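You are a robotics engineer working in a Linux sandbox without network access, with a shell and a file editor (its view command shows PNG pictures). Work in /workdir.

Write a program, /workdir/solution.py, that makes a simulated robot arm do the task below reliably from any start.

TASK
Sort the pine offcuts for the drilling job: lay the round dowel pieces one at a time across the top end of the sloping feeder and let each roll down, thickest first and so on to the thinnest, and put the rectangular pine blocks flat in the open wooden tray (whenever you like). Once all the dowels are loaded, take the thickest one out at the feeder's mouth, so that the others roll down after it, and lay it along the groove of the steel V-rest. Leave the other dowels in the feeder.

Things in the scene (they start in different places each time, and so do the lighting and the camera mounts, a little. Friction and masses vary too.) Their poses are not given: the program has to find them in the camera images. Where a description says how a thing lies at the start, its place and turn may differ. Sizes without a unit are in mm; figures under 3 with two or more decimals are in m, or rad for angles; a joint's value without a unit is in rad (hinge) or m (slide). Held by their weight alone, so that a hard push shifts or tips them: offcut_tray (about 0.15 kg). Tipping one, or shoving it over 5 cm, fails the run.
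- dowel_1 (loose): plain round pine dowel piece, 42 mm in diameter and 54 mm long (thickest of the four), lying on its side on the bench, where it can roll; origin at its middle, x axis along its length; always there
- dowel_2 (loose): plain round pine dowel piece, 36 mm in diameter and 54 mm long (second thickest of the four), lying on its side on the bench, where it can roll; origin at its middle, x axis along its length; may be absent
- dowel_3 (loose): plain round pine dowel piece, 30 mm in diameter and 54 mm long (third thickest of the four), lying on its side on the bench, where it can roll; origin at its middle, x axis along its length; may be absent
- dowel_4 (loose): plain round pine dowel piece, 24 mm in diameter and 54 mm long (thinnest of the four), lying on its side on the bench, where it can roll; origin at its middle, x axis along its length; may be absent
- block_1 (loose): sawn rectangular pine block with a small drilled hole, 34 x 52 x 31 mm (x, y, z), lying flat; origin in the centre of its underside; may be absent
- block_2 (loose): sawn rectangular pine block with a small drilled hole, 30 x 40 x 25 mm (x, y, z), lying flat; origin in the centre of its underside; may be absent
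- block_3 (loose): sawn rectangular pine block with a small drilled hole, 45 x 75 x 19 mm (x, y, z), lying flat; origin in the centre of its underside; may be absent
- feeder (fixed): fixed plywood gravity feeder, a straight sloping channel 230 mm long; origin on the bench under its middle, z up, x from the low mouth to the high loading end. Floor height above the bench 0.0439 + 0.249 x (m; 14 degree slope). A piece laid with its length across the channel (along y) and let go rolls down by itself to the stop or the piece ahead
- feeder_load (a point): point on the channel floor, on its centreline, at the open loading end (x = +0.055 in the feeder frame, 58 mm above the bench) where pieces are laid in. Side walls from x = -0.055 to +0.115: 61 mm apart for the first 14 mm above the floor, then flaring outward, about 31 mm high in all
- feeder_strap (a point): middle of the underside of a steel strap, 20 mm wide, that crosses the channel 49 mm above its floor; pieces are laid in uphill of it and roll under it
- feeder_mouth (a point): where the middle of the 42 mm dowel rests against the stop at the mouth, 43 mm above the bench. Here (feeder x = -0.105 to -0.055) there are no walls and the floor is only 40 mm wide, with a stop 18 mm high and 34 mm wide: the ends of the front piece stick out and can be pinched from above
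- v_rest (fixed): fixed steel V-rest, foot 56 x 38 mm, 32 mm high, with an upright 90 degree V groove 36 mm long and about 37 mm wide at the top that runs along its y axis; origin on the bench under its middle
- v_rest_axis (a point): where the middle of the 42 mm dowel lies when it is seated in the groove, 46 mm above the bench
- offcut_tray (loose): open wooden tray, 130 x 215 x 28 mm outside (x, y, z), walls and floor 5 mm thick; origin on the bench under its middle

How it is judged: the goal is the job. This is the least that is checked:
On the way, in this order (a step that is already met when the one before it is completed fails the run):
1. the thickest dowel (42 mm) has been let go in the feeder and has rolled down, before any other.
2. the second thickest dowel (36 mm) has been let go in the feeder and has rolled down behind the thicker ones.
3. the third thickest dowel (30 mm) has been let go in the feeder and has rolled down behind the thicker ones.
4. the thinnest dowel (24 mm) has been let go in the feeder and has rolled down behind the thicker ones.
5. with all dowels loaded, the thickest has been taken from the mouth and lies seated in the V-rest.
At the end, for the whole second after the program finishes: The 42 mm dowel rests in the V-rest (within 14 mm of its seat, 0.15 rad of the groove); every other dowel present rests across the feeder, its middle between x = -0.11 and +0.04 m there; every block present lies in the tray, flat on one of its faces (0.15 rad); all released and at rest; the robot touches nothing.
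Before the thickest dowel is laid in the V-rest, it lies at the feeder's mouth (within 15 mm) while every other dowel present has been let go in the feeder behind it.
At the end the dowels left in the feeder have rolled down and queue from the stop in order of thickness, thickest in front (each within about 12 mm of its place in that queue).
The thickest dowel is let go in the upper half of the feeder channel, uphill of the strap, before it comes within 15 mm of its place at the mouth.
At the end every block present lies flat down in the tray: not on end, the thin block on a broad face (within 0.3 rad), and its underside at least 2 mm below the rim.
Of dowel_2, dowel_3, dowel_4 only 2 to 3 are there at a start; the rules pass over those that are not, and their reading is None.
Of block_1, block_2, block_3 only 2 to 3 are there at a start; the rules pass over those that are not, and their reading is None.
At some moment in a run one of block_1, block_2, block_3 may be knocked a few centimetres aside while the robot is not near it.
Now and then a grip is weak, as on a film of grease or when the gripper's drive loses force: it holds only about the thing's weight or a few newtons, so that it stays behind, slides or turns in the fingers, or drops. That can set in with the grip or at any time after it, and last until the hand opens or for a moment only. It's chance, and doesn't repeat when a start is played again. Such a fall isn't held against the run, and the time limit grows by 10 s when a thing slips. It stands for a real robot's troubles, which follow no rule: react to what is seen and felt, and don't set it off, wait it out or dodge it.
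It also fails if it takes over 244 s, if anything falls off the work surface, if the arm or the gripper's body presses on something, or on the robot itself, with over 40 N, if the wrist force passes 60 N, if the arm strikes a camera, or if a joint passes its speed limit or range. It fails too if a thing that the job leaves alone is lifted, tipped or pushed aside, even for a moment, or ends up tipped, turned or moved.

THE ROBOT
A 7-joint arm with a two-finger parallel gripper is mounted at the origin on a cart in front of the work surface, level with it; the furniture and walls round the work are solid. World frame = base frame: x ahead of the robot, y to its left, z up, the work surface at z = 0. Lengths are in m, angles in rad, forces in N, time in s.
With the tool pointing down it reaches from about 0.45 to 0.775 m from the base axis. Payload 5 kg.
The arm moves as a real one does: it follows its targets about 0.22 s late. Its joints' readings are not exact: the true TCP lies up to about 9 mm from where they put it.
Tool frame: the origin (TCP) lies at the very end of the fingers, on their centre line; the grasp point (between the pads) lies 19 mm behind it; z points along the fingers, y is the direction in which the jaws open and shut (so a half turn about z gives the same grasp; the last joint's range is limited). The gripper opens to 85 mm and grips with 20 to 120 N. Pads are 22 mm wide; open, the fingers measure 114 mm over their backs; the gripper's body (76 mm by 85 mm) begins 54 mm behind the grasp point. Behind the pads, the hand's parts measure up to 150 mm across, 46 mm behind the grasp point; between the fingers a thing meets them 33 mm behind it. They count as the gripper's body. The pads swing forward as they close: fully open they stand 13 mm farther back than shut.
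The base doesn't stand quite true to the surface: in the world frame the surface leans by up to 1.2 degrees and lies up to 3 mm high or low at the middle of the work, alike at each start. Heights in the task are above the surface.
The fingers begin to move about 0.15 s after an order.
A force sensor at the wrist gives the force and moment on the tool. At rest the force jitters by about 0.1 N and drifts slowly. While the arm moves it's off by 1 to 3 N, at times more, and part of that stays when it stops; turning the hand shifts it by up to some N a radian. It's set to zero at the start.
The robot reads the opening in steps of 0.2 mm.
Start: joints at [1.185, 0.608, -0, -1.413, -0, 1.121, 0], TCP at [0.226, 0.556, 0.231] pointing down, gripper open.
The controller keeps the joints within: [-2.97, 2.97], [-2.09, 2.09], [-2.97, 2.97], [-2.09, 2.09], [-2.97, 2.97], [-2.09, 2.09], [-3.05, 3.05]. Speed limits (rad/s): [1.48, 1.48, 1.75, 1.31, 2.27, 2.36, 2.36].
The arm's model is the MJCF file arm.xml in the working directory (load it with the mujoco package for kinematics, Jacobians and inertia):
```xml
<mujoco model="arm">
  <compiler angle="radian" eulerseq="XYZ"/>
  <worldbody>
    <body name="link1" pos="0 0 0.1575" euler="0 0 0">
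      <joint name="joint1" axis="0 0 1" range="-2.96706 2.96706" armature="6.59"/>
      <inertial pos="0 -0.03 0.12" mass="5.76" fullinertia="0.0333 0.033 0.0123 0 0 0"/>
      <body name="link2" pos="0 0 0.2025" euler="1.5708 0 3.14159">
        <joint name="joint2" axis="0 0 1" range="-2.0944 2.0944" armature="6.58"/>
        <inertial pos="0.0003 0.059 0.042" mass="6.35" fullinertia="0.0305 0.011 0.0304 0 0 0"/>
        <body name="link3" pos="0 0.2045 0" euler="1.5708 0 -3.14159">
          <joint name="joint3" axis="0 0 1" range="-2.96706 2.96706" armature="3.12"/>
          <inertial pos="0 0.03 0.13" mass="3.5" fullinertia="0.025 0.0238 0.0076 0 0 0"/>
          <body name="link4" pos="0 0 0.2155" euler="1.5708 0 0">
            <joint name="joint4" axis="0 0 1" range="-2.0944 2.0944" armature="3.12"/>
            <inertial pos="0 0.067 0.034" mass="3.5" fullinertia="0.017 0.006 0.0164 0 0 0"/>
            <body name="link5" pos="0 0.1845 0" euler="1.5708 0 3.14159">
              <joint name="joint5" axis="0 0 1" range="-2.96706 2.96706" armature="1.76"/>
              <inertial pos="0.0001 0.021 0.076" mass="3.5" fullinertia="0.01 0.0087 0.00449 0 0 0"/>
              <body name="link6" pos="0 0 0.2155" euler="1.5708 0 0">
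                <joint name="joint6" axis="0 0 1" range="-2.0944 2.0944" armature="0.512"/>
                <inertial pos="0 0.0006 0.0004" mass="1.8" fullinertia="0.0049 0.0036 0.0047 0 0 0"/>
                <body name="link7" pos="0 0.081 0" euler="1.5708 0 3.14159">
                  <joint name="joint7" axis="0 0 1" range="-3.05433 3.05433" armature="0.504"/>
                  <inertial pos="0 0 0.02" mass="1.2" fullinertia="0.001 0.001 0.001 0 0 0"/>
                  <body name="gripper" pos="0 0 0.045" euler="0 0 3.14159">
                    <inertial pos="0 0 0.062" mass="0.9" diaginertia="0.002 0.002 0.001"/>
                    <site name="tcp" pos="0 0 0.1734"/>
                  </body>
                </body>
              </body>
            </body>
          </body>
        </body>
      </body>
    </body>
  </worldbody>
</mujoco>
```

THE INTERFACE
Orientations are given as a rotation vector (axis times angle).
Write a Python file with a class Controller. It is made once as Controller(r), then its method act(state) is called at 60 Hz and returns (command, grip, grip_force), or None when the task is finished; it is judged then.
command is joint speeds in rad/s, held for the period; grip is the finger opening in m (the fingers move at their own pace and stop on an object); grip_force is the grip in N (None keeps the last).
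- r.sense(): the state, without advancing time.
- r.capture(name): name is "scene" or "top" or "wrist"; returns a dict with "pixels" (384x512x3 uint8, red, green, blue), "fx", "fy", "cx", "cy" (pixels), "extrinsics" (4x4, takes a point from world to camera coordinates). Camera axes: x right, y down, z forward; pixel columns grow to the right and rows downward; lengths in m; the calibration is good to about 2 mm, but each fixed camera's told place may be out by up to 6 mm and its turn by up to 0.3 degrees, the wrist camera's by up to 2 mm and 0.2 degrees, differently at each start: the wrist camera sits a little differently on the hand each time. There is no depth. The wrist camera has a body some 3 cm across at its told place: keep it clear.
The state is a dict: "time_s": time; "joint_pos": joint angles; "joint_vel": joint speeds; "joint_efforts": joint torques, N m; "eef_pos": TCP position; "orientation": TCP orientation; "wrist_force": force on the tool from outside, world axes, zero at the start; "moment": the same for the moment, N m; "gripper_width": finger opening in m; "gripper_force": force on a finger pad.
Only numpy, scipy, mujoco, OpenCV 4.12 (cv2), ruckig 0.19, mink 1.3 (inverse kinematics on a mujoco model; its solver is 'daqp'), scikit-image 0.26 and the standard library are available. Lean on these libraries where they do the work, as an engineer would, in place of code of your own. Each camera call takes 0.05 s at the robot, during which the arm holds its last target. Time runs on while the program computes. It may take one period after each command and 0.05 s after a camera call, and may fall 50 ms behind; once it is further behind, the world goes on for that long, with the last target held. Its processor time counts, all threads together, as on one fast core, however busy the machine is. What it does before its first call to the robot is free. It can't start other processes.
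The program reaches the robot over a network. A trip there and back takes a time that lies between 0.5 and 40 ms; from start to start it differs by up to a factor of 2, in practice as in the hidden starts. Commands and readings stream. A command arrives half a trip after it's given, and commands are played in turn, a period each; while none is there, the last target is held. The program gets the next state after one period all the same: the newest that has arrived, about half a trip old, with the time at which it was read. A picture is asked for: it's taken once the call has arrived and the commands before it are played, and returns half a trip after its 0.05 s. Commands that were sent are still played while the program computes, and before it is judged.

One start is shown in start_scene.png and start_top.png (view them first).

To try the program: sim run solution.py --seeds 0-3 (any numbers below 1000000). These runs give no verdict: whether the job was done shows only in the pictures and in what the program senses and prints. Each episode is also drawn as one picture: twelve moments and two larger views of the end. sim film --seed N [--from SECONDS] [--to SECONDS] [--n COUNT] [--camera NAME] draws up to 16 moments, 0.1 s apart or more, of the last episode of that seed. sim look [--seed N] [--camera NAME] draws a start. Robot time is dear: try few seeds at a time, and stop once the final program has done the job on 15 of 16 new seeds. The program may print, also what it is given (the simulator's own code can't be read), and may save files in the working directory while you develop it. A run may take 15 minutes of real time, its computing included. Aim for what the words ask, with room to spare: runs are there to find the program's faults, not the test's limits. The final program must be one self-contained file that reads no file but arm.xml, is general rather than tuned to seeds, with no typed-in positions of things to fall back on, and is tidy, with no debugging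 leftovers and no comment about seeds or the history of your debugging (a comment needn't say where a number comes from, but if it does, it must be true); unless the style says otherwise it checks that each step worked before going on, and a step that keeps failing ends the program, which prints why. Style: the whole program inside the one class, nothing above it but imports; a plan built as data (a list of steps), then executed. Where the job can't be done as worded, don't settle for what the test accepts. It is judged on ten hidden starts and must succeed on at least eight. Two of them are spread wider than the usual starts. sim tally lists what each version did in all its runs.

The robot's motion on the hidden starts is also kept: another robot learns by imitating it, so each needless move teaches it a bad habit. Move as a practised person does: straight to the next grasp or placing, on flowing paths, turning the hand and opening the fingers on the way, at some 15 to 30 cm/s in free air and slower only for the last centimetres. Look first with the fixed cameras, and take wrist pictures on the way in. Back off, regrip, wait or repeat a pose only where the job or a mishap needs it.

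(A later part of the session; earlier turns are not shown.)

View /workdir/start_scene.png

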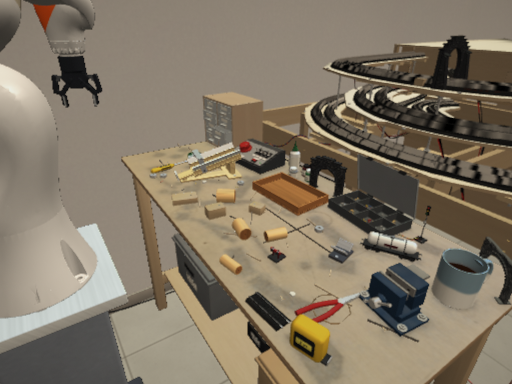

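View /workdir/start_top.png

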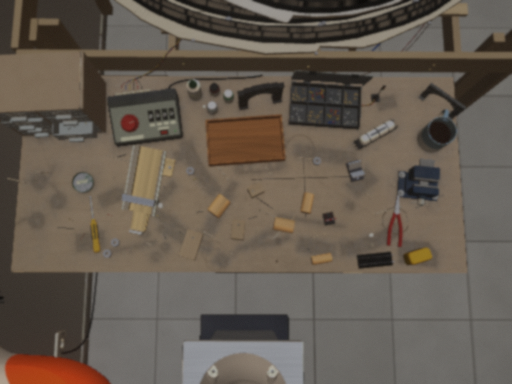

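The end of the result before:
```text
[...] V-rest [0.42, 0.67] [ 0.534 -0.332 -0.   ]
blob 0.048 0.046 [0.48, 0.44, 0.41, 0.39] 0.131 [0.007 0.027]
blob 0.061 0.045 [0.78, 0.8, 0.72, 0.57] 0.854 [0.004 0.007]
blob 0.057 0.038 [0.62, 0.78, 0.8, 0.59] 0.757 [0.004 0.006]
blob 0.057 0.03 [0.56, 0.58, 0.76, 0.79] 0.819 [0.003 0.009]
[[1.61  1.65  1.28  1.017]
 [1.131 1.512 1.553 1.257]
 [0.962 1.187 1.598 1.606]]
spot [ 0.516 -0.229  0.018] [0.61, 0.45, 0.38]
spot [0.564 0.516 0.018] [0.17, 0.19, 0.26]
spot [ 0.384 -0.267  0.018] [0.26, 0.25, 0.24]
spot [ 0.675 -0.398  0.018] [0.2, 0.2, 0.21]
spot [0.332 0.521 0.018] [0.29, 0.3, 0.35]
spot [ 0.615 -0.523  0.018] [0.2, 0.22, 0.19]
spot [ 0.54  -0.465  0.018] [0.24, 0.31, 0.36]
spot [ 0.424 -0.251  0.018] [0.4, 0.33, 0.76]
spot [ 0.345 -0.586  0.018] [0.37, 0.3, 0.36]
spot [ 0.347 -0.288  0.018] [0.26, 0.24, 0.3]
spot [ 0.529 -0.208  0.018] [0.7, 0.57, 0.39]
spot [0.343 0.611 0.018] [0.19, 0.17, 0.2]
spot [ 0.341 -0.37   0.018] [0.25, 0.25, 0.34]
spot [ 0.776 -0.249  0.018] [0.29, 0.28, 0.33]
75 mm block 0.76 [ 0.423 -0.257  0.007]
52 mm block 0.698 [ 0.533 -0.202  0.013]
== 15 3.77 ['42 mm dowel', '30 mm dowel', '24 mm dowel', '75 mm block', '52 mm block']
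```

```bash
cd /workdir; python - <<'E'
s=open('dev/vis.py').read()
a=s.index('    def fit(self');b=s.index('    @staticmethod\n    def grid')
s=s[:a]+'''    def nearest_edges(self, view, uv, n, reach):
        """For each model point: how many pixels off along its normal an edge is, and how clear."""
        steps = np.arange(-reach - 0.5, reach + 0.6, 0.5)
        J = self.sample(view.tensor, uv[:, None] + steps[:, None] * n[:, None])
        across = J[..., 0] * (n[:, :1] ** 2 - n[:, 1:] ** 2) + J[..., 1] * 2 * n[:, :1] * n[:, 1:]
        power = np.sqrt(np.maximum(across, 0))
        inner = power[:, 1:-1]
        peaks = inner * (inner >= power[:, :-2]) * (inner >= power[:, 2:])
        k = (np.sqrt(peaks) * np.exp(-0.5 * (steps[1:-1] / reach) ** 2)).argmax(1)
        rows = np.arange(len(k))
        before, peak, after = (power[rows, k + d] for d in range(3))
        between = np.clip(0.25 * (after - before) / (2 * peak - before - after + 1e-9), -0.25, 0.25)
        return steps[k + 1] + between, peaks[rows, k] ** 2 / (J[rows, k + 1, 2] + 0.015 ** 2)

    def fit(self, thing, T, views, screens, sigma):
        """Pull the model's edges onto the pictures'. sigma says how far the pose may be out: three
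        shifts and three turns in the thing's own frame. Returns (share of edges seen, pose)."""
        sigma = np.maximum(sigma, 1e-6)
        moved = np.zeros(6)
        for reach in (3, 2, 1.5, 1.5):
            H, g = np.diag(sigma ** -2.0), -moved / sigma ** 2
            seen, count = 0, 5
            for view, solids in zip(views, screens):
                points, n = self.outline(thing, T, view, solids)
                if len(points) < 4:
                    continue
                uv = self.project(view, points)
                error, clarity = self.nearest_edges(view, uv, n, reach)
                seen, count = seen + clarity @ np.exp(-0.5 * error ** 2), count + len(error)
                weight = clarity / (1 + (3 * error / reach) ** 2)
                depth = self.apply(view.E, points)[:, 2:]
                pull = np.hstack([n * view.f, -(n * (uv - view.c)).sum(1, keepdims=True)]) / depth
                pull = pull @ view.E[:3, :3] @ T[:3, :3]
                rows = np.hstack([pull, np.cross((points - T[:3, 3]) @ T[:3, :3], pull)])
                H += rows.T @ (rows * weight[:, None])
                g += rows.T @ (weight * error)
            step = np.linalg.solve(H, g)
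            T, moved = T @ self.frame(step[:3], step[3:]), moved + step
        return seen / count, T

'''+s[b:]
s=s.replace('''            T = self.fit(thing, T, views, screens, sigma)
            fitted.append((self.match(thing, T, views, screens)[0], T))
''','''            fitted.append(self.fit(thing, T, views, screens, sigma))
''')
a=s.index('    def spots(self');b=s.index('    def identify')
s=s[:a]+'''    def spots(self, view, kind, limit):
        """Points on the bench amid patches that look like this kind of piece and have no owner."""
        light, warmth, redness = cv2.split(self.tints(view))
        free = 1 - cv2.dilate(self.covered(view, view.screens + self.solids_of(self.things)),
                              np.ones((3, 3)))
        size = view.f[0] * 0.005 / np.linalg.norm(self.unproject(view, view.c, 0) - view.eye)
        if kind == "dowel":
            likeness = np.clip(np.minimum(warmth / 0.15, redness / 0.05), 0, 1) * (warmth < 0.9)
        else:
            around = cv2.medianBlur(np.clip(warmth * 400 + 128, 0, 255).astype(np.uint8),
                                    2 * round(10 * size) + 1)
            warmer = warmth - (around - 128.0) / 400
            shaded = np.clip(-light - 0.1, 0, 0.3) * (warmer > -0.005)
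            likeness = np.clip(warmer / 0.06 + 3 * shaded, 0, 1) * (warmth < 0.4) * (light > -1)
            likeness = cv2.morphologyEx(likeness, cv2.MORPH_OPEN, np.ones((3, 3)))
        likeness = cv2.GaussianBlur((likeness * free).astype(np.float32), (0, 0), 1.6 * size)
        peaks = peak_local_max(likeness, min_distance=round(3 * size), threshold_abs=0.15)
        points = [self.unproject(view, p[::-1], self.bench_height + 0.015) for p in peaks]
        return [p for p in points if self.within_reach(p) and self.room_at(p) > 0.012][:limit]

    def room_at(self, points):
        """Distance over the bench to the nearest clutter or bench edge."""
        cells = np.round((points[..., :2] - self.room_corner) / self.MAP_CELL).astype(int)
        cells = np.clip(cells, 0, np.array(self.MAP_SHAPE) - 1)
        return self.room[cells[..., 0], cells[..., 1]]

'''+s[b:]
s=s.replace("self.level_sigma(T, 0.01, 0.001, 0.2), tries=2","self.level_sigma(T, 0.01, 0.001, 0.2), tries=2")
a=s.index('    def find_dowels');b=s.index('    def find_blocks')
s=s[:a]+'''    def find_dowels(self, top, scene):
        """Name the dowel-shaped patches by their area, and line the scene camera up on them."""
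        tints = self.tints(top) * (1 - self.covered(top, self.solids_of(self.things)))[..., None]
        _, warmth, redness = cv2.split(self.overhead(top, tints, 0.018))
        cells = self.map_points(0)
        found = []
        for T, length, breadth in self.blobs((warmth > 0.08) & (redness > 0.03), 0):
            if 0.045 < length < 0.075 and 0.018 < breadth < 0.056 and self.room_at(T[:3, 3]) > 0.008:
                along, aside, _ = np.abs(self.apply(np.linalg.inv(T), cells)).transpose(2, 0, 1)
                band = warmth[(along < 0.018) & (aside < breadth / 2 + 0.004)]
                body = np.median(band[band > 0.08])
                found.append((np.mean(band > body / 2) * (breadth + 0.008), T))
        self.note("widths", [round(w * 1000, 1) for w, _ in found])
        if len(found) < 3:
            raise RuntimeError(f"only {len(found)} dowels are to be seen")
        misfit = np.subtract.outer(self.DOWEL_DIAMETERS, [width for width, _ in found]) ** 2
        misfit[0] -= 1
        dowels, offsets = [], []
        for size, k in zip(*linear_sum_assignment(misfit)):
            piece = self.dowel_model(self.DOWEL_DIAMETERS[size])
            T = self.frame((0, 0, piece.size[2] / 2)) @ found[k][1]
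            sigma = self.level_sigma(T, 0.01, 0, 0.2)
            s1, piece.T = yield from self.search(piece, [T], self.grid(0.003, 0.003), [top], sigma)
            s2, aside = yield from self.search(piece, [piece.T], self.grid(0.03, 0.003), [scene], sigma)
            self.note(piece.name, s1, s2, (piece.T - aside)[:2, 3])
            dowels.append(piece)
            offsets.append((piece.T - aside)[:3, 3])
        self.camera_shift["scene"] = np.median(offsets, axis=0)
        scene.E = scene.E @ self.frame(-self.camera_shift["scene"])
        scene.eye = scene.eye + self.camera_shift["scene"]
        self.things += dowels
        return dowels

'''+s[b:]
s=s.replace('''            for pixel in self.spots(view, "block", 7):
                point = self.unproject(view, pixel, self.bench_height + 0.018)
                if all(np.linalg.norm(point - other) > 0.015 for other in points):''','''            for point in self.spots(view, "block", 6):
                if all(np.linalg.norm(point - other) > 0.015 for other in points):''')
s=s.replace("self.identify(models, point, views, 0.018)","self.identify(models, point, views, 0.024)")
a=s.index('    def survey')
s=s[:a]+'''    def map_room(self, top):
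        """Map the distance to whatever is neither bench, pine nor one of the known things."""
        light, warmth, _ = cv2.split(self.overhead(top, self.tints(top), 0.02))
        plain = (light > -0.5) & (warmth > -0.13) & (warmth < 0.5)
        known = cv2.dilate(self.covered(top, self.solids_of(self.things)), np.ones((5, 5)))
        clutter = (~plain & (self.overhead(top, known, 0.02) == 0)).astype(np.uint8)
        clutter = cv2.morphologyEx(clutter, cv2.MORPH_OPEN, np.ones((5, 5)))
        _, labels, stats, _ = cv2.connectedComponentsWithStats(clutter)
        clutter[stats[labels, cv2.CC_STAT_AREA] * self.MAP_CELL ** 2 < 0.022 ** 2] = 0
        _, labels, stats, _ = cv2.connectedComponentsWithStats(1 - clutter)
        bench = labels == 1 + stats[1:, cv2.CC_STAT_AREA].argmax()
        self.room = cv2.distanceTransform(bench.astype(np.uint8), cv2.DIST_L2, 5) * self.MAP_CELL
        self.room_corner = np.array(self.MAP_CORNER)

    def survey(self):
        """Find everything with the fixed cameras."""
        top, scene = self.look("top"), self.look("scene")
        tints = self.tints(top)
        warmth = self.overhead(top, tints, 0.02)[..., 1]
        self.tray = yield from self.find_fixture(
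            self.tray_model(), [self.turned(T, np.pi / 2) for T, length, breadth
                                in self.blobs(warmth > 0.3, 0) if 0.18 < length < 0.3 and breadth > 0.1],
            top, 0.006, (0.03, 0.03))
        self.feeder = yield from self.find_fixture(
            self.feeder_model(), self.feeder_guesses(self.overhead(top, tints, 0.07)[..., 1]),
            top, 0.012, (0.08, 0.04))
        self.rest = yield from self.find_fixture(
            self.rest_model(), [T for T, length, breadth in self.blobs(warmth < -0.12, 0)
                                if 0.042 < length < 0.075 and 0.028 < breadth < 0.056],
            top, 0.006, (1.5, 0.15))
        self.map_room(top)
        self.dowels = yield from self.find_dowels(top, scene)
        self.blocks = yield from self.find_blocks(
            [self.block_model(size) for size in self.BLOCK_SIZES], [scene, top])
        self.views = top, scene

'''
s=s.replace("if score < 0.35:","if score < 0.25:").replace("if score > 0.4 and","if score > 0.36 and")
open('dev/vis.py','w').write(s)
E
export OMP_NUM_THREADS=1 OPENBLAS_NUM_THREADS=1; python dev/off.py "range(16)" v | grep -v "mm dowel 0"
```

```bash
cd /workdir; cat > dev/w.py <<'E'
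from off import *
pics,log=pickle.load(open('data/v1.pkl','rb'))
d=pickle.load(open('data/s1.pkl','rb'));c=Controller(Fake(d));c.verbose=0;run(c.survey())
ims={}
for i in [4,5,6,7,8,9,10,11,12,13,14,15,16,17,18,19,22,23,25,27,28,29,30,31]:
    d['wrist']=pics[i];c.state=pics[i]['st0'];t0=time.process_time();v=c.look('wrist');t1=time.process_time()
    o=[]
    for t in c.things:
        p,n=c.outline(t,t.T,v,c.screens(t,t.T,v))
        if len(p)<40: continue
        t1=time.process_time()
        s,T=run(c.search(t,c.turns(t.T,.1,.1),c.grid(.015,.002),[v],c.level_sigma(t.T,.01,.01,.1,.0)))
        s,T=run(c.search(t,[T],c.grid(0,.002),[v],c.level_sigma(t.T,.01,.01,.1,.0)))
        T0=t.T;t.T=T
        o.append((t,T0))
        ims.setdefault(t.name,[]).append(f"{i} n={len(p)} s={s:.2f} {(T-T0)[:3,3]*1e3} {c.heading(T):.3f} t={time.process_time()-t1:.3f}")
    if i in (5,10,16,31): cv2.imwrite(f'/tmp/w{i}.png',draw(c,v,[t for t,_ in o],3)[:900])
    for t,T0 in o:t.T=T0
for k,v in ims.items(): print(k);print('\n'.join(v))
cv2.imwrite('/tmp/w.png',np.vstack([np.hstack([cv2.imread('/tmp/w5.png')[:,400:1536],cv2.imread('/tmp/w10.png')[:,:700]]),np.hstack([cv2.imread('/tmp/w31.png')[:,200:1236],cv2.imread('/tmp/w16.png')[:,500:1300]])]))
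E
export OMP_NUM_THREADS=1 OPENBLAS_NUM_THREADS=1; python dev/w.py
```

View /tmp/w.png

```text
tray [0.48] [ 0.657 -0.012 -0.   ]
feeder [0.62, 0.62] [0.544 0.26  0.   ]
V-rest [0.25, 0.43] [ 0.607 -0.367 -0.   ]
widths [24.2, 39.7, 28.3, 32.8]
spot [ 0.676 -0.396  0.015] [0.22, 0.23, 0.21]
spot [ 0.434 -0.276  0.015] [0.65, 0.5, 0.28]
spot [ 0.665 -0.375  0.015] [0.17, 0.24, 0.23]
spot [0.589 0.557 0.015] [0.25, 0.31, 0.26]
spot [ 0.637 -0.477  0.015] [0.28, 0.3, 0.36]
spot [ 0.373 -0.212  0.015] [0.35, 0.46, 0.69]
spot [ 0.446 -0.263  0.015] [0.65, 0.5, 0.31]
spot [ 0.347 -0.29   0.015] [0.29, 0.34, 0.38]
spot [ 0.419 -0.167  0.015] [0.38, 0.44, 0.7]
spot [ 0.379 -0.194  0.015] [0.39, 0.45, 0.7]
spot [ 0.746 -0.345  0.015] [0.3, 0.23, 0.28]
spot [0.635 0.195 0.015] [0.26, 0.34, 0.3]
75 mm block 0.696 [ 0.404 -0.181  0.009]
52 mm block 0.653 [ 0.455 -0.266  0.014]
== 0 6.75 ['42 mm dowel', '36 mm dowel', '30 mm dowel', '24 mm dowel', '75 mm block', '52 mm block']
tray [0.46] [ 0.662 -0.001  0.   ]
feeder [0.63, 0.63] [0.522 0.288 0.   ]
V-rest [0.35, 0.49] [ 0.488 -0.301 -0.   ]
widths [29.7, 23.3, 35.9, 41.5]
spot [ 0.676 -0.391  0.015] [0.22, 0.2, 0.21]
spot [0.335 0.542 0.015] [0.3, 0.29, 0.32]
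spot [ 0.522 -0.093  0.015] [0.37, 0.55, 0.32]
spot [ 0.441 -0.198  0.015] [0.33, 0.41, 0.46]
spot [ 0.63  -0.456  0.015] [0.29, 0.29, 0.36]
spot [ 0.503 -0.215  0.015] [0.25, 0.27, 0.67]
spot [0.335 0.616 0.015] [0.29, 0.28, 0.29]
spot [ 0.342 -0.282  0.015] [0.29, 0.35, 0.36]
spot [ 0.347 -0.193  0.015] [0.35, 0.29, 0.27]
spot [ 0.339 -0.578  0.015] [0.52, 0.49, 0.48]
spot [ 0.455 -0.192  0.015] [0.27, 0.4, 0.67]
spot [0.336 0.345 0.015] [0.34, 0.34, 0.35]
75 mm block 0.669 [ 0.479 -0.198  0.009]
40 mm block 0.552 [ 0.531 -0.097  0.013]
52 mm block 0.517 [ 0.344 -0.559  0.016]
== 1 5.05 ['42 mm dowel', '36 mm dowel', '30 mm dowel', '24 mm dowel', '75 mm block', '40 mm block', '52 mm block']
tray [0.46] [ 0.614 -0.025  0.   ]
feeder [0.49, 0.59] [0.457 0.278 0.   ]
V-rest [0.33, 0.65] [ 0.527 -0.303 -0.   ]
widths [26.5, 42.0, 35.8]
spot [ 0.375 -0.26   0.015] [0.69, 0.48, 0.39]
spot [ 0.682 -0.39   0.015] [0.24, 0.24, 0.23]
spot [ 0.485 -0.137  0.015] [0.33, 0.56, 0.35]
spot [0.563 0.566 0.015] [0.3, 0.33, 0.3]
spot [0.48  0.557 0.015] [0.26, 0.34, 0.28]
spot [ 0.639 -0.457  0.015] [0.32, 0.29, 0.36]
spot [0.419 0.157 0.015] [0.35, 0.44, 0.74]
spot [ 0.348 -0.288  0.015] [0.35, 0.32, 0.3]
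spot [ 0.348 -0.585  0.015] [0.47, 0.46, 0.46]
spot [0.349 0.1   0.015] [0.32, 0.3, 0.41]
75 mm block 0.737 [0.407 0.165 0.009]
52 mm block 0.688 [ 0.375 -0.242  0.016]
40 mm block 0.564 [ 0.488 -0.127  0.013]
== 2 4.29 ['42 mm dowel', '36 mm dowel', '24 mm dowel', '75 mm block', '52 mm block', '40 mm block']
tray [0.44] [ 0.677 -0.005  0.   ]
feeder [0.42, 0.63] [0.529 0.259 0.   ]
V-rest [0.28, 0.31, 0.54] [ 0.618 -0.281 -0.   ]
widths [40.2, 28.3, 23.3]
spot [ 0.425 -0.298  0.015] [0.69, 0.47, 0.32]
spot [ 0.44  -0.32   0.015] [0.69, 0.47, 0.29]
spot [ 0.685 -0.397  0.015] [0.24, 0.26, 0.23]
spot [0.569 0.569 0.015] [0.28, 0.29, 0.28]
spot [ 0.541 -0.139  0.015] [0.33, 0.56, 0.32]
spot [ 0.638 -0.462  0.015] [0.32, 0.31, 0.37]
spot [ 0.344 -0.296  0.015] [0.33, 0.34, 0.29]
spot [ 0.348 -0.203  0.015] [0.33, 0.25, 0.3]
spot [ 0.343 -0.595  0.015] [0.51, 0.5, 0.55]
spot [ 0.552 -0.117  0.015] [0.35, 0.56, 0.32]
spot [0.622 0.192 0.015] [0.28, 0.32, 0.25]
52 mm block 0.692 [ 0.442 -0.299  0.016]
40 mm block 0.565 [ 0.551 -0.123  0.013]
75 mm block 0.554 [ 0.353 -0.57   0.009]
== 3 4.38 ['42 mm dowel', '30 mm dowel', '24 mm dowel', '52 mm block', '40 mm block', '75 mm block']
tray [0.47] [ 0.66  -0.026 -0.   ]
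feeder [0.58, 0.59] [0.537 0.27  0.   ]
V-rest [0.24, 0.28, 0.6] [ 0.603 -0.292  0.   ]
widths [44.1, 27.2, 31.8]
spot [0.418 0.04  0.015] [0.67, 0.47, 0.38]
spot [ 0.523 -0.117  0.015] [0.37, 0.59, 0.3]
spot [ 0.503 -0.006  0.015] [0.45, 0.44, 0.72]
spot [ 0.64  -0.46   0.015] [0.25, 0.27, 0.36]
spot [ 0.708 -0.418  0.015] [0.21, 0.28, 0.25]
spot [ 0.715 -0.296  0.015] [0.17, 0.19, 0.33]
spot [ 0.345 -0.29   0.015] [0.27, 0.31, 0.32]
spot [0.529 0.04  0.015] [0.45, 0.46, 0.72]
spot [ 0.349 -0.197  0.015] [0.29, 0.26, 0.29]
spot [ 0.341 -0.585  0.015] [0.49, 0.51, 0.53]
spot [0.347 0.1   0.015] [0.33, 0.31, 0.36]
75 mm block 0.719 [0.525 0.024 0.01 ]
52 mm block 0.67 [0.419 0.046 0.015]
40 mm block 0.589 [ 0.531 -0.098  0.013]
== 4 4.44 ['42 mm dowel', '30 mm dowel', '24 mm dowel', '75 mm block', '52 mm block', '40 mm block']
tray [0.48] [ 0.684 -0.012 -0.   ]
feeder [0.59, 0.59] [0.459 0.291 0.   ]
V-rest [0.13, 0.31, 0.32, 0.46] [ 0.593 -0.279 -0.   ]
widths [36.0, 43.2, 24.1]
spot [ 0.421 -0.019  0.015] [0.73, 0.54, 0.35]
spot [ 0.449 -0.309  0.015] [0.32, 0.65, 0.3]
spot [0.124 0.7   0.015] [0.27, 0.31, 0.37]
spot [ 0.628 -0.453  0.015] [0.31, 0.3, 0.37]
spot [ 0.686 -0.395  0.015] [0.22, 0.23, 0.2]
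spot [0.044 0.646 0.015] [0.12, 0.14, 0.23]
spot [ 0.341 -0.285  0.015] [0.3, 0.34, 0.4]
spot [ 0.817 -0.122  0.015] [0.45, 0.43, 0.4]
spot [ 0.344 -0.189  0.015] [0.33, 0.27, 0.23]
spot [0.564 0.248 0.015] [0.29, 0.33, 0.39]
52 mm block 0.728 [ 0.416 -0.015  0.015]
40 mm block 0.649 [ 0.464 -0.297  0.012]
75 mm block 0.404 [ 0.348 -0.263  0.009]
== 5 3.57 ['42 mm dowel', '36 mm dowel', '24 mm dowel', '52 mm block', '40 mm block', '75 mm block']
tray [0.46] [0.696 0.007 0.   ]
feeder [0.57, 0.61] [0.538 0.274 0.   ]
V-rest [0.49] [ 0.602 -0.344 -0.   ]
widths [24.7, 29.9, 42.0, 35.6]
spot [0.395 0.169 0.015] [0.72, 0.6, 0.41]
spot [ 0.421 -0.211  0.015] [0.37, 0.68, 0.34]
spot [ 0.691 -0.404  0.015] [0.2, 0.21, 0.19]
spot [ 0.71  -0.297  0.015] [0.24, 0.21, 0.25]
spot [ 0.706 -0.427  0.015] [0.27, 0.25, 0.22]
spot [ 0.638 -0.425  0.015] [0.26, 0.21, 0.25]
spot [ 0.347 -0.295  0.015] [0.3, 0.29, 0.38]
spot [ 0.347 -0.207  0.015] [0.34, 0.26, 0.3]
spot [0.641 0.223 0.015] [0.31, 0.29, 0.25]
spot [ 0.703 -0.28   0.015] [0.21, 0.22, 0.29]
52 mm block 0.724 [0.394 0.172 0.015]
40 mm block 0.68 [ 0.432 -0.204  0.012]
75 mm block 0.378 [ 0.352 -0.272  0.008]
== 6 4.01 ['42 mm dowel', '36 mm dowel', '30 mm dowel', '24 mm dowel', '52 mm block', '40 mm block', '75 mm block']
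tray [0.42] [ 0.682 -0.046  0.   ]
feeder [0.62, 0.62] [0.529 0.288 0.   ]
V-rest [0.28, 0.49] [ 0.499 -0.331 -0.   ]
widths [41.7, 29.8, 35.6]
spot [ 0.533 -0.15   0.015] [0.64, 0.48, 0.32]
spot [ 0.562 -0.236  0.015] [0.34, 0.57, 0.32]
spot [ 0.682 -0.395  0.015] [0.21, 0.28, 0.24]
spot [ 0.637 -0.458  0.015] [0.28, 0.28, 0.36]
spot [ 0.398 -0.106  0.015] [0.36, 0.43, 0.67]
spot [ 0.438 -0.124  0.015] [0.25, 0.31, 0.71]
spot [ 0.447 -0.097  0.015] [0.36, 0.37, 0.71]
spot [ 0.347 -0.293  0.015] [0.31, 0.31, 0.38]
spot [ 0.548 -0.138  0.015] [0.64, 0.48, 0.39]
spot [ 0.345 -0.203  0.015] [0.31, 0.31, 0.32]
spot [ 0.581 -0.225  0.015] [0.33, 0.57, 0.33]
spot [0.633 0.238 0.015] [0.32, 0.3, 0.24]
75 mm block 0.713 [ 0.432 -0.091  0.008]
52 mm block 0.644 [ 0.553 -0.138  0.015]
40 mm block 0.568 [ 0.573 -0.218  0.012]
== 7 4.14 ['42 mm dowel', '36 mm dowel', '30 mm dowel', '75 mm block', '52 mm block', '40 mm block']
tray [0.45] [ 0.647 -0.019  0.   ]
feeder [0.59, 0.59] [0.527 0.263 0.   ]
V-rest [0.35, 0.54] [ 0.568 -0.344 -0.   ]
widths [24.8, 43.0, 37.0]
spot [0.52  0.075 0.015] [0.64, 0.48, 0.46]
spot [ 0.636 -0.472  0.015] [0.3, 0.29, 0.34]
spot [ 0.689 -0.403  0.015] [0.23, 0.24, 0.22]
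spot [ 0.475 -0.203  0.015] [0.28, 0.37, 0.39]
spot [ 0.479 -0.225  0.015] [0.3, 0.38, 0.4]
spot [ 0.533 -0.221  0.015] [0.38, 0.32, 0.62]
spot [ 0.343 -0.295  0.015] [0.33, 0.33, 0.39]
spot [ 0.341 -0.592  0.015] [0.51, 0.48, 0.53]
spot [ 0.349 -0.207  0.015] [0.33, 0.27, 0.26]
spot [0.637 0.225 0.015] [0.24, 0.2, 0.28]
spot [ 0.701 -0.285  0.015] [0.19, 0.22, 0.25]
52 mm block 0.635 [0.522 0.085 0.015]
75 mm block 0.623 [ 0.515 -0.2    0.011]
40 mm block 0.48 [ 0.343 -0.582  0.013]
== 8 3.7 ['42 mm dowel', '36 mm dowel', '24 mm dowel', '52 mm block', '75 mm block', '40 mm block']
tray [0.46] [ 0.653 -0.037  0.   ]
feeder [0.6, 0.61] [0.52  0.243 0.   ]
V-rest [0.47] [ 0.617 -0.32   0.   ]
widths [23.9, 40.9, 35.7, 29.6]
spot [0.413 0.105 0.015] [0.72, 0.5, 0.49]
spot [ 0.691 -0.399  0.015] [0.21, 0.2, 0.22]
spot [ 0.644 -0.461  0.015] [0.28, 0.3, 0.36]
spot [ 0.711 -0.291  0.015] [0.18, 0.2, 0.29]
spot [ 0.509 -0.037  0.015] [0.39, 0.33, 0.67]
spot [ 0.506 -0.086  0.015] [0.35, 0.36, 0.39]
spot [ 0.35  -0.29   0.015] [0.32, 0.35, 0.4]
spot [0.425 0.123 0.015] [0.72, 0.5, 0.48]
spot [ 0.354 -0.203  0.015] [0.35, 0.32, 0.24]
spot [ 0.525 -0.065  0.015] [0.36, 0.36, 0.67]
spot [0.349 0.102 0.015] [0.33, 0.31, 0.37]
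spot [0.348 0.389 0.015] [0.33, 0.33, 0.34]
52 mm block 0.719 [0.421 0.118 0.015]
75 mm block 0.667 [ 0.529 -0.048  0.01 ]
== 9 4.07 ['42 mm dowel', '36 mm dowel', '30 mm dowel', '24 mm dowel', '52 mm block', '75 mm block']
tray [0.44] [ 0.656 -0.043  0.   ]
feeder [0.56, 0.59] [0.547 0.315 0.   ]
V-rest [0.35, 0.51] [ 0.52  -0.341 -0.   ]
widths [30.2, 41.8, 23.2]
spot [ 0.679 -0.397  0.015] [0.19, 0.2, 0.22]
spot [ 0.454 -0.01   0.015] [0.36, 0.56, 0.39]
spot [0.564 0.562 0.015] [0.3, 0.32, 0.29]
spot [ 0.71  -0.292  0.015] [0.18, 0.24, 0.26]
spot [0.527 0.14  0.015] [0.36, 0.37, 0.38]
spot [ 0.706 -0.422  0.015] [0.21, 0.28, 0.27]
spot [ 0.343 -0.291  0.015] [0.32, 0.3, 0.36]
spot [ 0.342 -0.583  0.015] [0.48, 0.51, 0.46]
spot [ 0.348 -0.2    0.015] [0.32, 0.31, 0.31]
spot [0.529 0.207 0.015] [0.29, 0.31, 0.67]
spot [ 0.702 -0.277  0.015] [0.17, 0.24, 0.24]
spot [ 0.745 -0.337  0.015] [0.3, 0.28, 0.27]
75 mm block 0.668 [0.527 0.183 0.009]
40 mm block 0.557 [0.459 0.    0.013]
52 mm block 0.482 [ 0.346 -0.564  0.015]
== 10 3.58 ['42 mm dowel', '30 mm dowel', '24 mm dowel', '75 mm block', '40 mm block', '52 mm block']
tray [0.47] [ 0.69  -0.017 -0.   ]
feeder [0.66, 0.66] [0.464 0.234 0.   ]
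V-rest [0.24, 0.28, 0.61] [ 0.491 -0.237  0.   ]
widths [34.7, 23.1, 39.8]
spot [ 0.398 -0.201  0.015] [0.64, 0.43, 0.26]
spot [ 0.422 -0.189  0.015] [0.64, 0.48, 0.26]
spot [ 0.675 -0.396  0.015] [0.2, 0.24, 0.22]
spot [0.635 0.526 0.015] [0.22, 0.21, 0.19]
spot [0.573 0.531 0.015] [0.27, 0.29, 0.28]
spot [ 0.507 -0.103  0.015] [0.32, 0.53, 0.3]
spot [ 0.336 -0.29   0.015] [0.26, 0.29, 0.28]
spot [ 0.341 -0.201  0.015] [0.35, 0.29, 0.28]
spot [ 0.738 -0.345  0.015] [0.32, 0.25, 0.32]
spot [ 0.699 -0.189  0.015] [0.19, 0.26, 0.22]
52 mm block 0.636 [ 0.409 -0.19   0.016]
40 mm block 0.532 [ 0.511 -0.089  0.014]
== 11 3.62 ['42 mm dowel', '36 mm dowel', '24 mm dowel', '52 mm block', '40 mm block']
tray [0.44] [ 0.659 -0.018  0.   ]
feeder [0.59, 0.61] [0.529 0.275 0.   ]
V-rest [0.29, 0.57] [ 0.561 -0.353  0.   ]
widths [23.2, 35.6, 29.3, 40.5]
spot [0.401 0.13  0.015] [0.36, 0.61, 0.39]
spot [ 0.687 -0.388  0.015] [0.26, 0.24, 0.23]
spot [0.489 0.148 0.015] [0.59, 0.55, 0.35]
spot [0.565 0.573 0.015] [0.27, 0.29, 0.27]
spot [ 0.457 -0.017  0.015] [0.45, 0.34, 0.69]
spot [ 0.41  -0.008  0.015] [0.45, 0.44, 0.69]
spot [0.492 0.165 0.015] [0.59, 0.54, 0.34]
spot [ 0.345 -0.288  0.015] [0.32, 0.3, 0.33]
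spot [ 0.344 -0.582  0.015] [0.5, 0.47, 0.52]
spot [0.423 0.011 0.015] [0.45, 0.44, 0.69]
spot [0.342 0.391 0.015] [0.35, 0.3, 0.33]
75 mm block 0.695 [0.439 0.009 0.01 ]
40 mm block 0.612 [0.408 0.145 0.012]
52 mm block 0.592 [0.499 0.164 0.015]
== 12 4.54 ['42 mm dowel', '36 mm dowel', '30 mm dowel', '24 mm dowel', '75 mm block', '40 mm block', '52 mm block']
tray [0.44] [ 0.653 -0.006  0.   ]
feeder [0.59, 0.59] [0.504 0.27  0.   ]
V-rest [0.35, 0.59] [ 0.476 -0.312 -0.   ]
widths [25.4, 44.1, 30.7, 36.0]
spot [ 0.398 -0.258  0.015] [0.41, 0.71, 0.34]
spot [0.495 0.069 0.015] [0.71, 0.52, 0.36]
spot [ 0.691 -0.393  0.015] [0.21, 0.22, 0.23]
spot [ 0.646 -0.454  0.015] [0.27, 0.27, 0.34]
spot [0.534 0.556 0.015] [0.22, 0.27, 0.29]
spot [ 0.717 -0.286  0.015] [0.18, 0.21, 0.26]
spot [ 0.352 -0.292  0.015] [0.34, 0.35, 0.4]
spot [ 0.352 -0.585  0.015] [0.49, 0.47, 0.47]
spot [ 0.415 -0.249  0.015] [0.41, 0.71, 0.34]
spot [0.349 0.334 0.015] [0.36, 0.34, 0.35]
spot [ 0.353 -0.204  0.015] [0.33, 0.29, 0.27]
40 mm block 0.713 [ 0.407 -0.249  0.012]
52 mm block 0.712 [0.501 0.062 0.015]
75 mm block 0.473 [ 0.361 -0.56   0.009]
== 13 3.47 ['42 mm dowel', '36 mm dowel', '30 mm dowel', '24 mm dowel', '40 mm block', '52 mm block', '75 mm block']
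tray [0.43] [ 0.686 -0.013  0.   ]
feeder [0.65, 0.65] [0.529 0.31  0.   ]
V-rest [0.26, 0.34, 0.52] [ 0.604 -0.341 -0.   ]
widths [23.6, 40.7, 34.7, 28.8]
spot [ 0.683 -0.39   0.015] [0.19, 0.2, 0.2]
spot [ 0.41  -0.249  0.015] [0.76, 0.49, 0.36]
spot [ 0.429 -0.27   0.015] [0.76, 0.5, 0.35]
spot [0.406 0.026 0.015] [0.46, 0.32, 0.73]
spot [ 0.707 -0.286  0.015] [0.18, 0.23, 0.24]
spot [ 0.635 -0.465  0.015] [0.31, 0.29, 0.33]
spot [ 0.426 -0.241  0.015] [0.75, 0.5, 0.37]
spot [ 0.342 -0.287  0.015] [0.31, 0.33, 0.38]
spot [0.435 0.017 0.015] [0.46, 0.4, 0.73]
spot [ 0.347 -0.197  0.015] [0.32, 0.28, 0.33]
spot [ 0.706 -0.193  0.015] [0.19, 0.24, 0.27]
52 mm block 0.756 [ 0.432 -0.248  0.015]
75 mm block 0.731 [0.427 0.015 0.009]
== 14 3.35 ['42 mm dowel', '36 mm dowel', '30 mm dowel', '24 mm dowel', '52 mm block', '75 mm block']
tray [0.41] [0.688 0.011 0.   ]
feeder [0.47, 0.59] [0.459 0.241 0.   ]
V-rest [0.23, 0.54] [ 0.534 -0.333 -0.   ]
widths [42.4, 35.2, 28.5]
spot [ 0.521 -0.22   0.015] [0.68, 0.46, 0.31]
spot [0.57  0.53  0.015] [0.24, 0.24, 0.19]
spot [ 0.388 -0.259  0.015] [0.36, 0.38, 0.4]
spot [ 0.681 -0.39   0.015] [0.23, 0.27, 0.22]
spot [0.626 0.543 0.015] [0.2, 0.19, 0.24]
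spot [ 0.425 -0.291  0.015] [0.32, 0.33, 0.44]
spot [ 0.425 -0.251  0.015] [0.3, 0.39, 0.71]
spot [ 0.347 -0.291  0.015] [0.37, 0.33, 0.39]
spot [ 0.569 -0.127  0.015] [0.41, 0.55, 0.34]
spot [ 0.347 -0.209  0.015] [0.31, 0.32, 0.31]
spot [0.551 0.177 0.015] [0.35, 0.35, 0.29]
75 mm block 0.71 [ 0.423 -0.256  0.009]
52 mm block 0.677 [ 0.532 -0.2    0.015]
40 mm block 0.553 [ 0.571 -0.132  0.012]
== 15 3.25 ['42 mm dowel', '36 mm dowel', '30 mm dowel', '75 mm block', '52 mm block', '40 mm block']
```

```text
feeder
4 n=206 s=0.51 [ 6.846 -3.182  2.634] 0.190 t=0.035
5 n=209 s=0.53 [ 4.957 -4.162 -1.548] 0.187 t=0.034
6 n=178 s=0.57 [10.354 -3.093  0.546] 0.184 t=0.032
7 n=91 s=0.52 [10.81  -2.658  1.387] 0.181 t=0.029
8 n=94 s=0.55 [10.45  -2.756  2.829] 0.194 t=0.028
9 n=114 s=0.55 [ 2.738 -2.719 -2.222] 0.199 t=0.031
10 n=87 s=0.44 [ 5.475 -1.878 -2.136] 0.179 t=0.030
11 n=65 s=0.60 [ 2.891  2.221 -7.357] 0.205 t=0.028
29 n=113 s=0.48 [11.346 -7.07   0.255] 0.191 t=0.030
30 n=251 s=0.47 [11.091 -5.018  2.662] 0.188 t=0.037
31 n=184 s=0.50 [ 6.782 -7.803  1.411] 0.174 t=0.032
30 mm dowel
4 n=59 s=0.79 [ 8.154 -7.96  -1.361] 0.463 t=0.013
5 n=59 s=0.80 [ 7.715 -8.762 -2.815] 0.465 t=0.012
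6 n=59 s=0.81 [ 6.954 -9.37  -3.528] 0.464 t=0.012
9 n=54 s=0.81 [ 7.796 -6.754 -1.769] 0.480 t=0.012
10 n=55 s=0.82 [ 8.37  -6.509 -1.657] 0.475 t=0.012
11 n=55 s=0.81 [ 8.234 -6.229 -1.624] 0.478 t=0.012
12 n=42 s=0.81 [ 8.335 -6.348 -0.725] 0.485 t=0.011
13 n=44 s=0.81 [ 7.963 -6.719 -0.265] 0.487 t=0.011
14 n=44 s=0.83 [ 7.981 -7.081 -0.095] 0.486 t=0.011
27 n=59 s=0.80 [ 7.577 -8.718 -3.185] 0.482 t=0.013
28 n=59 s=0.81 [ 7.536 -8.871 -3.553] 0.481 t=0.013
24 mm dowel
6 n=40 s=0.78 [ 7.95  -5.861 -0.737] 0.007 t=0.013
9 n=56 s=0.81 [ 7.826 -4.793 -2.719] 0.029 t=0.013
10 n=55 s=0.76 [ 8.936 -4.983 -0.595] 0.032 t=0.013
11 n=56 s=0.77 [ 8.996 -5.335 -0.122] 0.033 t=0.013
12 n=42 s=0.76 [ 9.37  -7.388  1.199] 0.049 t=0.012
29 n=57 s=0.78 [ 8.777 -8.218 -2.522] 0.024 t=0.013
tray
7 n=44 s=0.74 [  6.669 -11.063  -2.132] 3.078 t=0.017
8 n=42 s=0.70 [  7.413 -10.583  -2.19 ] 3.082 t=0.018
9 n=51 s=0.73 [10.606 -8.031 -3.522] 3.095 t=0.018
10 n=51 s=0.70 [11.907 -5.686 -6.001] 3.095 t=0.017
11 n=60 s=0.73 [10.549 -6.881  0.228] 3.095 t=0.018
12 n=71 s=0.70 [ 10.685 -10.522  -1.933] 3.096 t=0.017
13 n=71 s=0.72 [ 10.61  -10.186  -2.271] 3.097 t=0.017
14 n=69 s=0.74 [10.58  -9.953 -2.581] 3.097 t=0.018
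15 n=46 s=0.74 [10.375 -7.885 -4.055] 3.094 t=0.016
16 n=41 s=0.71 [ 9.984 -8.135 -1.919] 3.095 t=0.017
17 n=40 s=0.63 [10.295 -7.333 -3.756] 3.088 t=0.017
25 n=52 s=0.67 [  9.319 -11.666   3.831] 3.104 t=0.016
27 n=91 s=0.76 [10.589 -9.796  4.078] 3.096 t=0.018
28 n=83 s=0.73 [10.439 -9.06   4.238] 3.092 t=0.018
40 mm block
11 n=51 s=0.72 [  9.196 -10.469  -4.808] 0.329 t=0.011
12 n=55 s=0.69 [ 9.59  -7.626 -1.908] 0.329 t=0.012
13 n=43 s=0.75 [ 9.715 -7.141 -0.266] 0.326 t=0.011
14 n=42 s=0.72 [ 9.539 -6.3    1.433] 0.329 t=0.011
15 n=48 s=0.68 [ 8.447 -7.046 -2.127] 0.316 t=0.011
16 n=48 s=0.72 [ 8.197 -6.536 -3.689] 0.347 t=0.012
17 n=57 s=0.69 [ 7.747 -5.987 -4.387] 0.350 t=0.012
18 n=53 s=0.69 [ 5.775 -1.938 -8.239] 0.346 t=0.011
19 n=45 s=0.69 [ 5.428 -1.613 -8.183] 0.352 t=0.011
25 n=52 s=0.75 [ 9.848 -9.127 -0.451] 0.328 t=0.011
75 mm block
12 n=63 s=0.70 [  6.878 -11.485  -3.302] -1.454 t=0.013
13 n=58 s=0.73 [  6.653 -12.071  -4.586] -1.448 t=0.012
14 n=57 s=0.73 [  6.683 -11.453  -4.114] -1.449 t=0.013
17 n=47 s=0.73 [ 5.779 -8.448 -4.034] -1.443 t=0.012
22 n=84 s=0.80 [  6.335 -10.202  -2.612] -1.441 t=0.014
23 n=53 s=0.83 [  7.514 -10.513  -1.383] -1.441 t=0.012
25 n=81 s=0.77 [  6.958 -11.348  -1.215] -1.446 t=0.014
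V-rest
14 n=77 s=0.69 [  6.237 -17.213  -2.187] 0.244 t=0.016
15 n=96 s=0.53 [  7.806 -11.144   0.973] 0.253 t=0.017
16 n=97 s=0.51 [  6.935 -13.188  -3.035] 0.255 t=0.016
17 n=81 s=0.61 [  6.275 -14.073  -5.398] 0.254 t=0.016
22 n=106 s=0.62 [  7.544 -14.271  -1.08 ] 0.258 t=0.016
23 n=115 s=0.61 [  8.063 -14.358  -0.357] 0.256 t=0.017
36 mm dowel
16 n=44 s=0.77 [ 5.482 -5.255 -5.809] 2.854 t=0.012
17 n=41 s=0.76 [ 5.002 -4.974 -5.917] 2.850 t=0.011
27 n=56 s=0.79 [  5.358 -11.063  -4.909] 2.813 t=0.012
28 n=59 s=0.81 [  5.445 -11.394  -4.955] 2.809 t=0.012
42 mm dowel
29 n=46 s=0.80 [ 5.809 -7.066 -5.485] 0.955 t=0.013
30 n=42 s=0.75 [  2.41  -10.024  -9.652] 0.947 t=0.012
```

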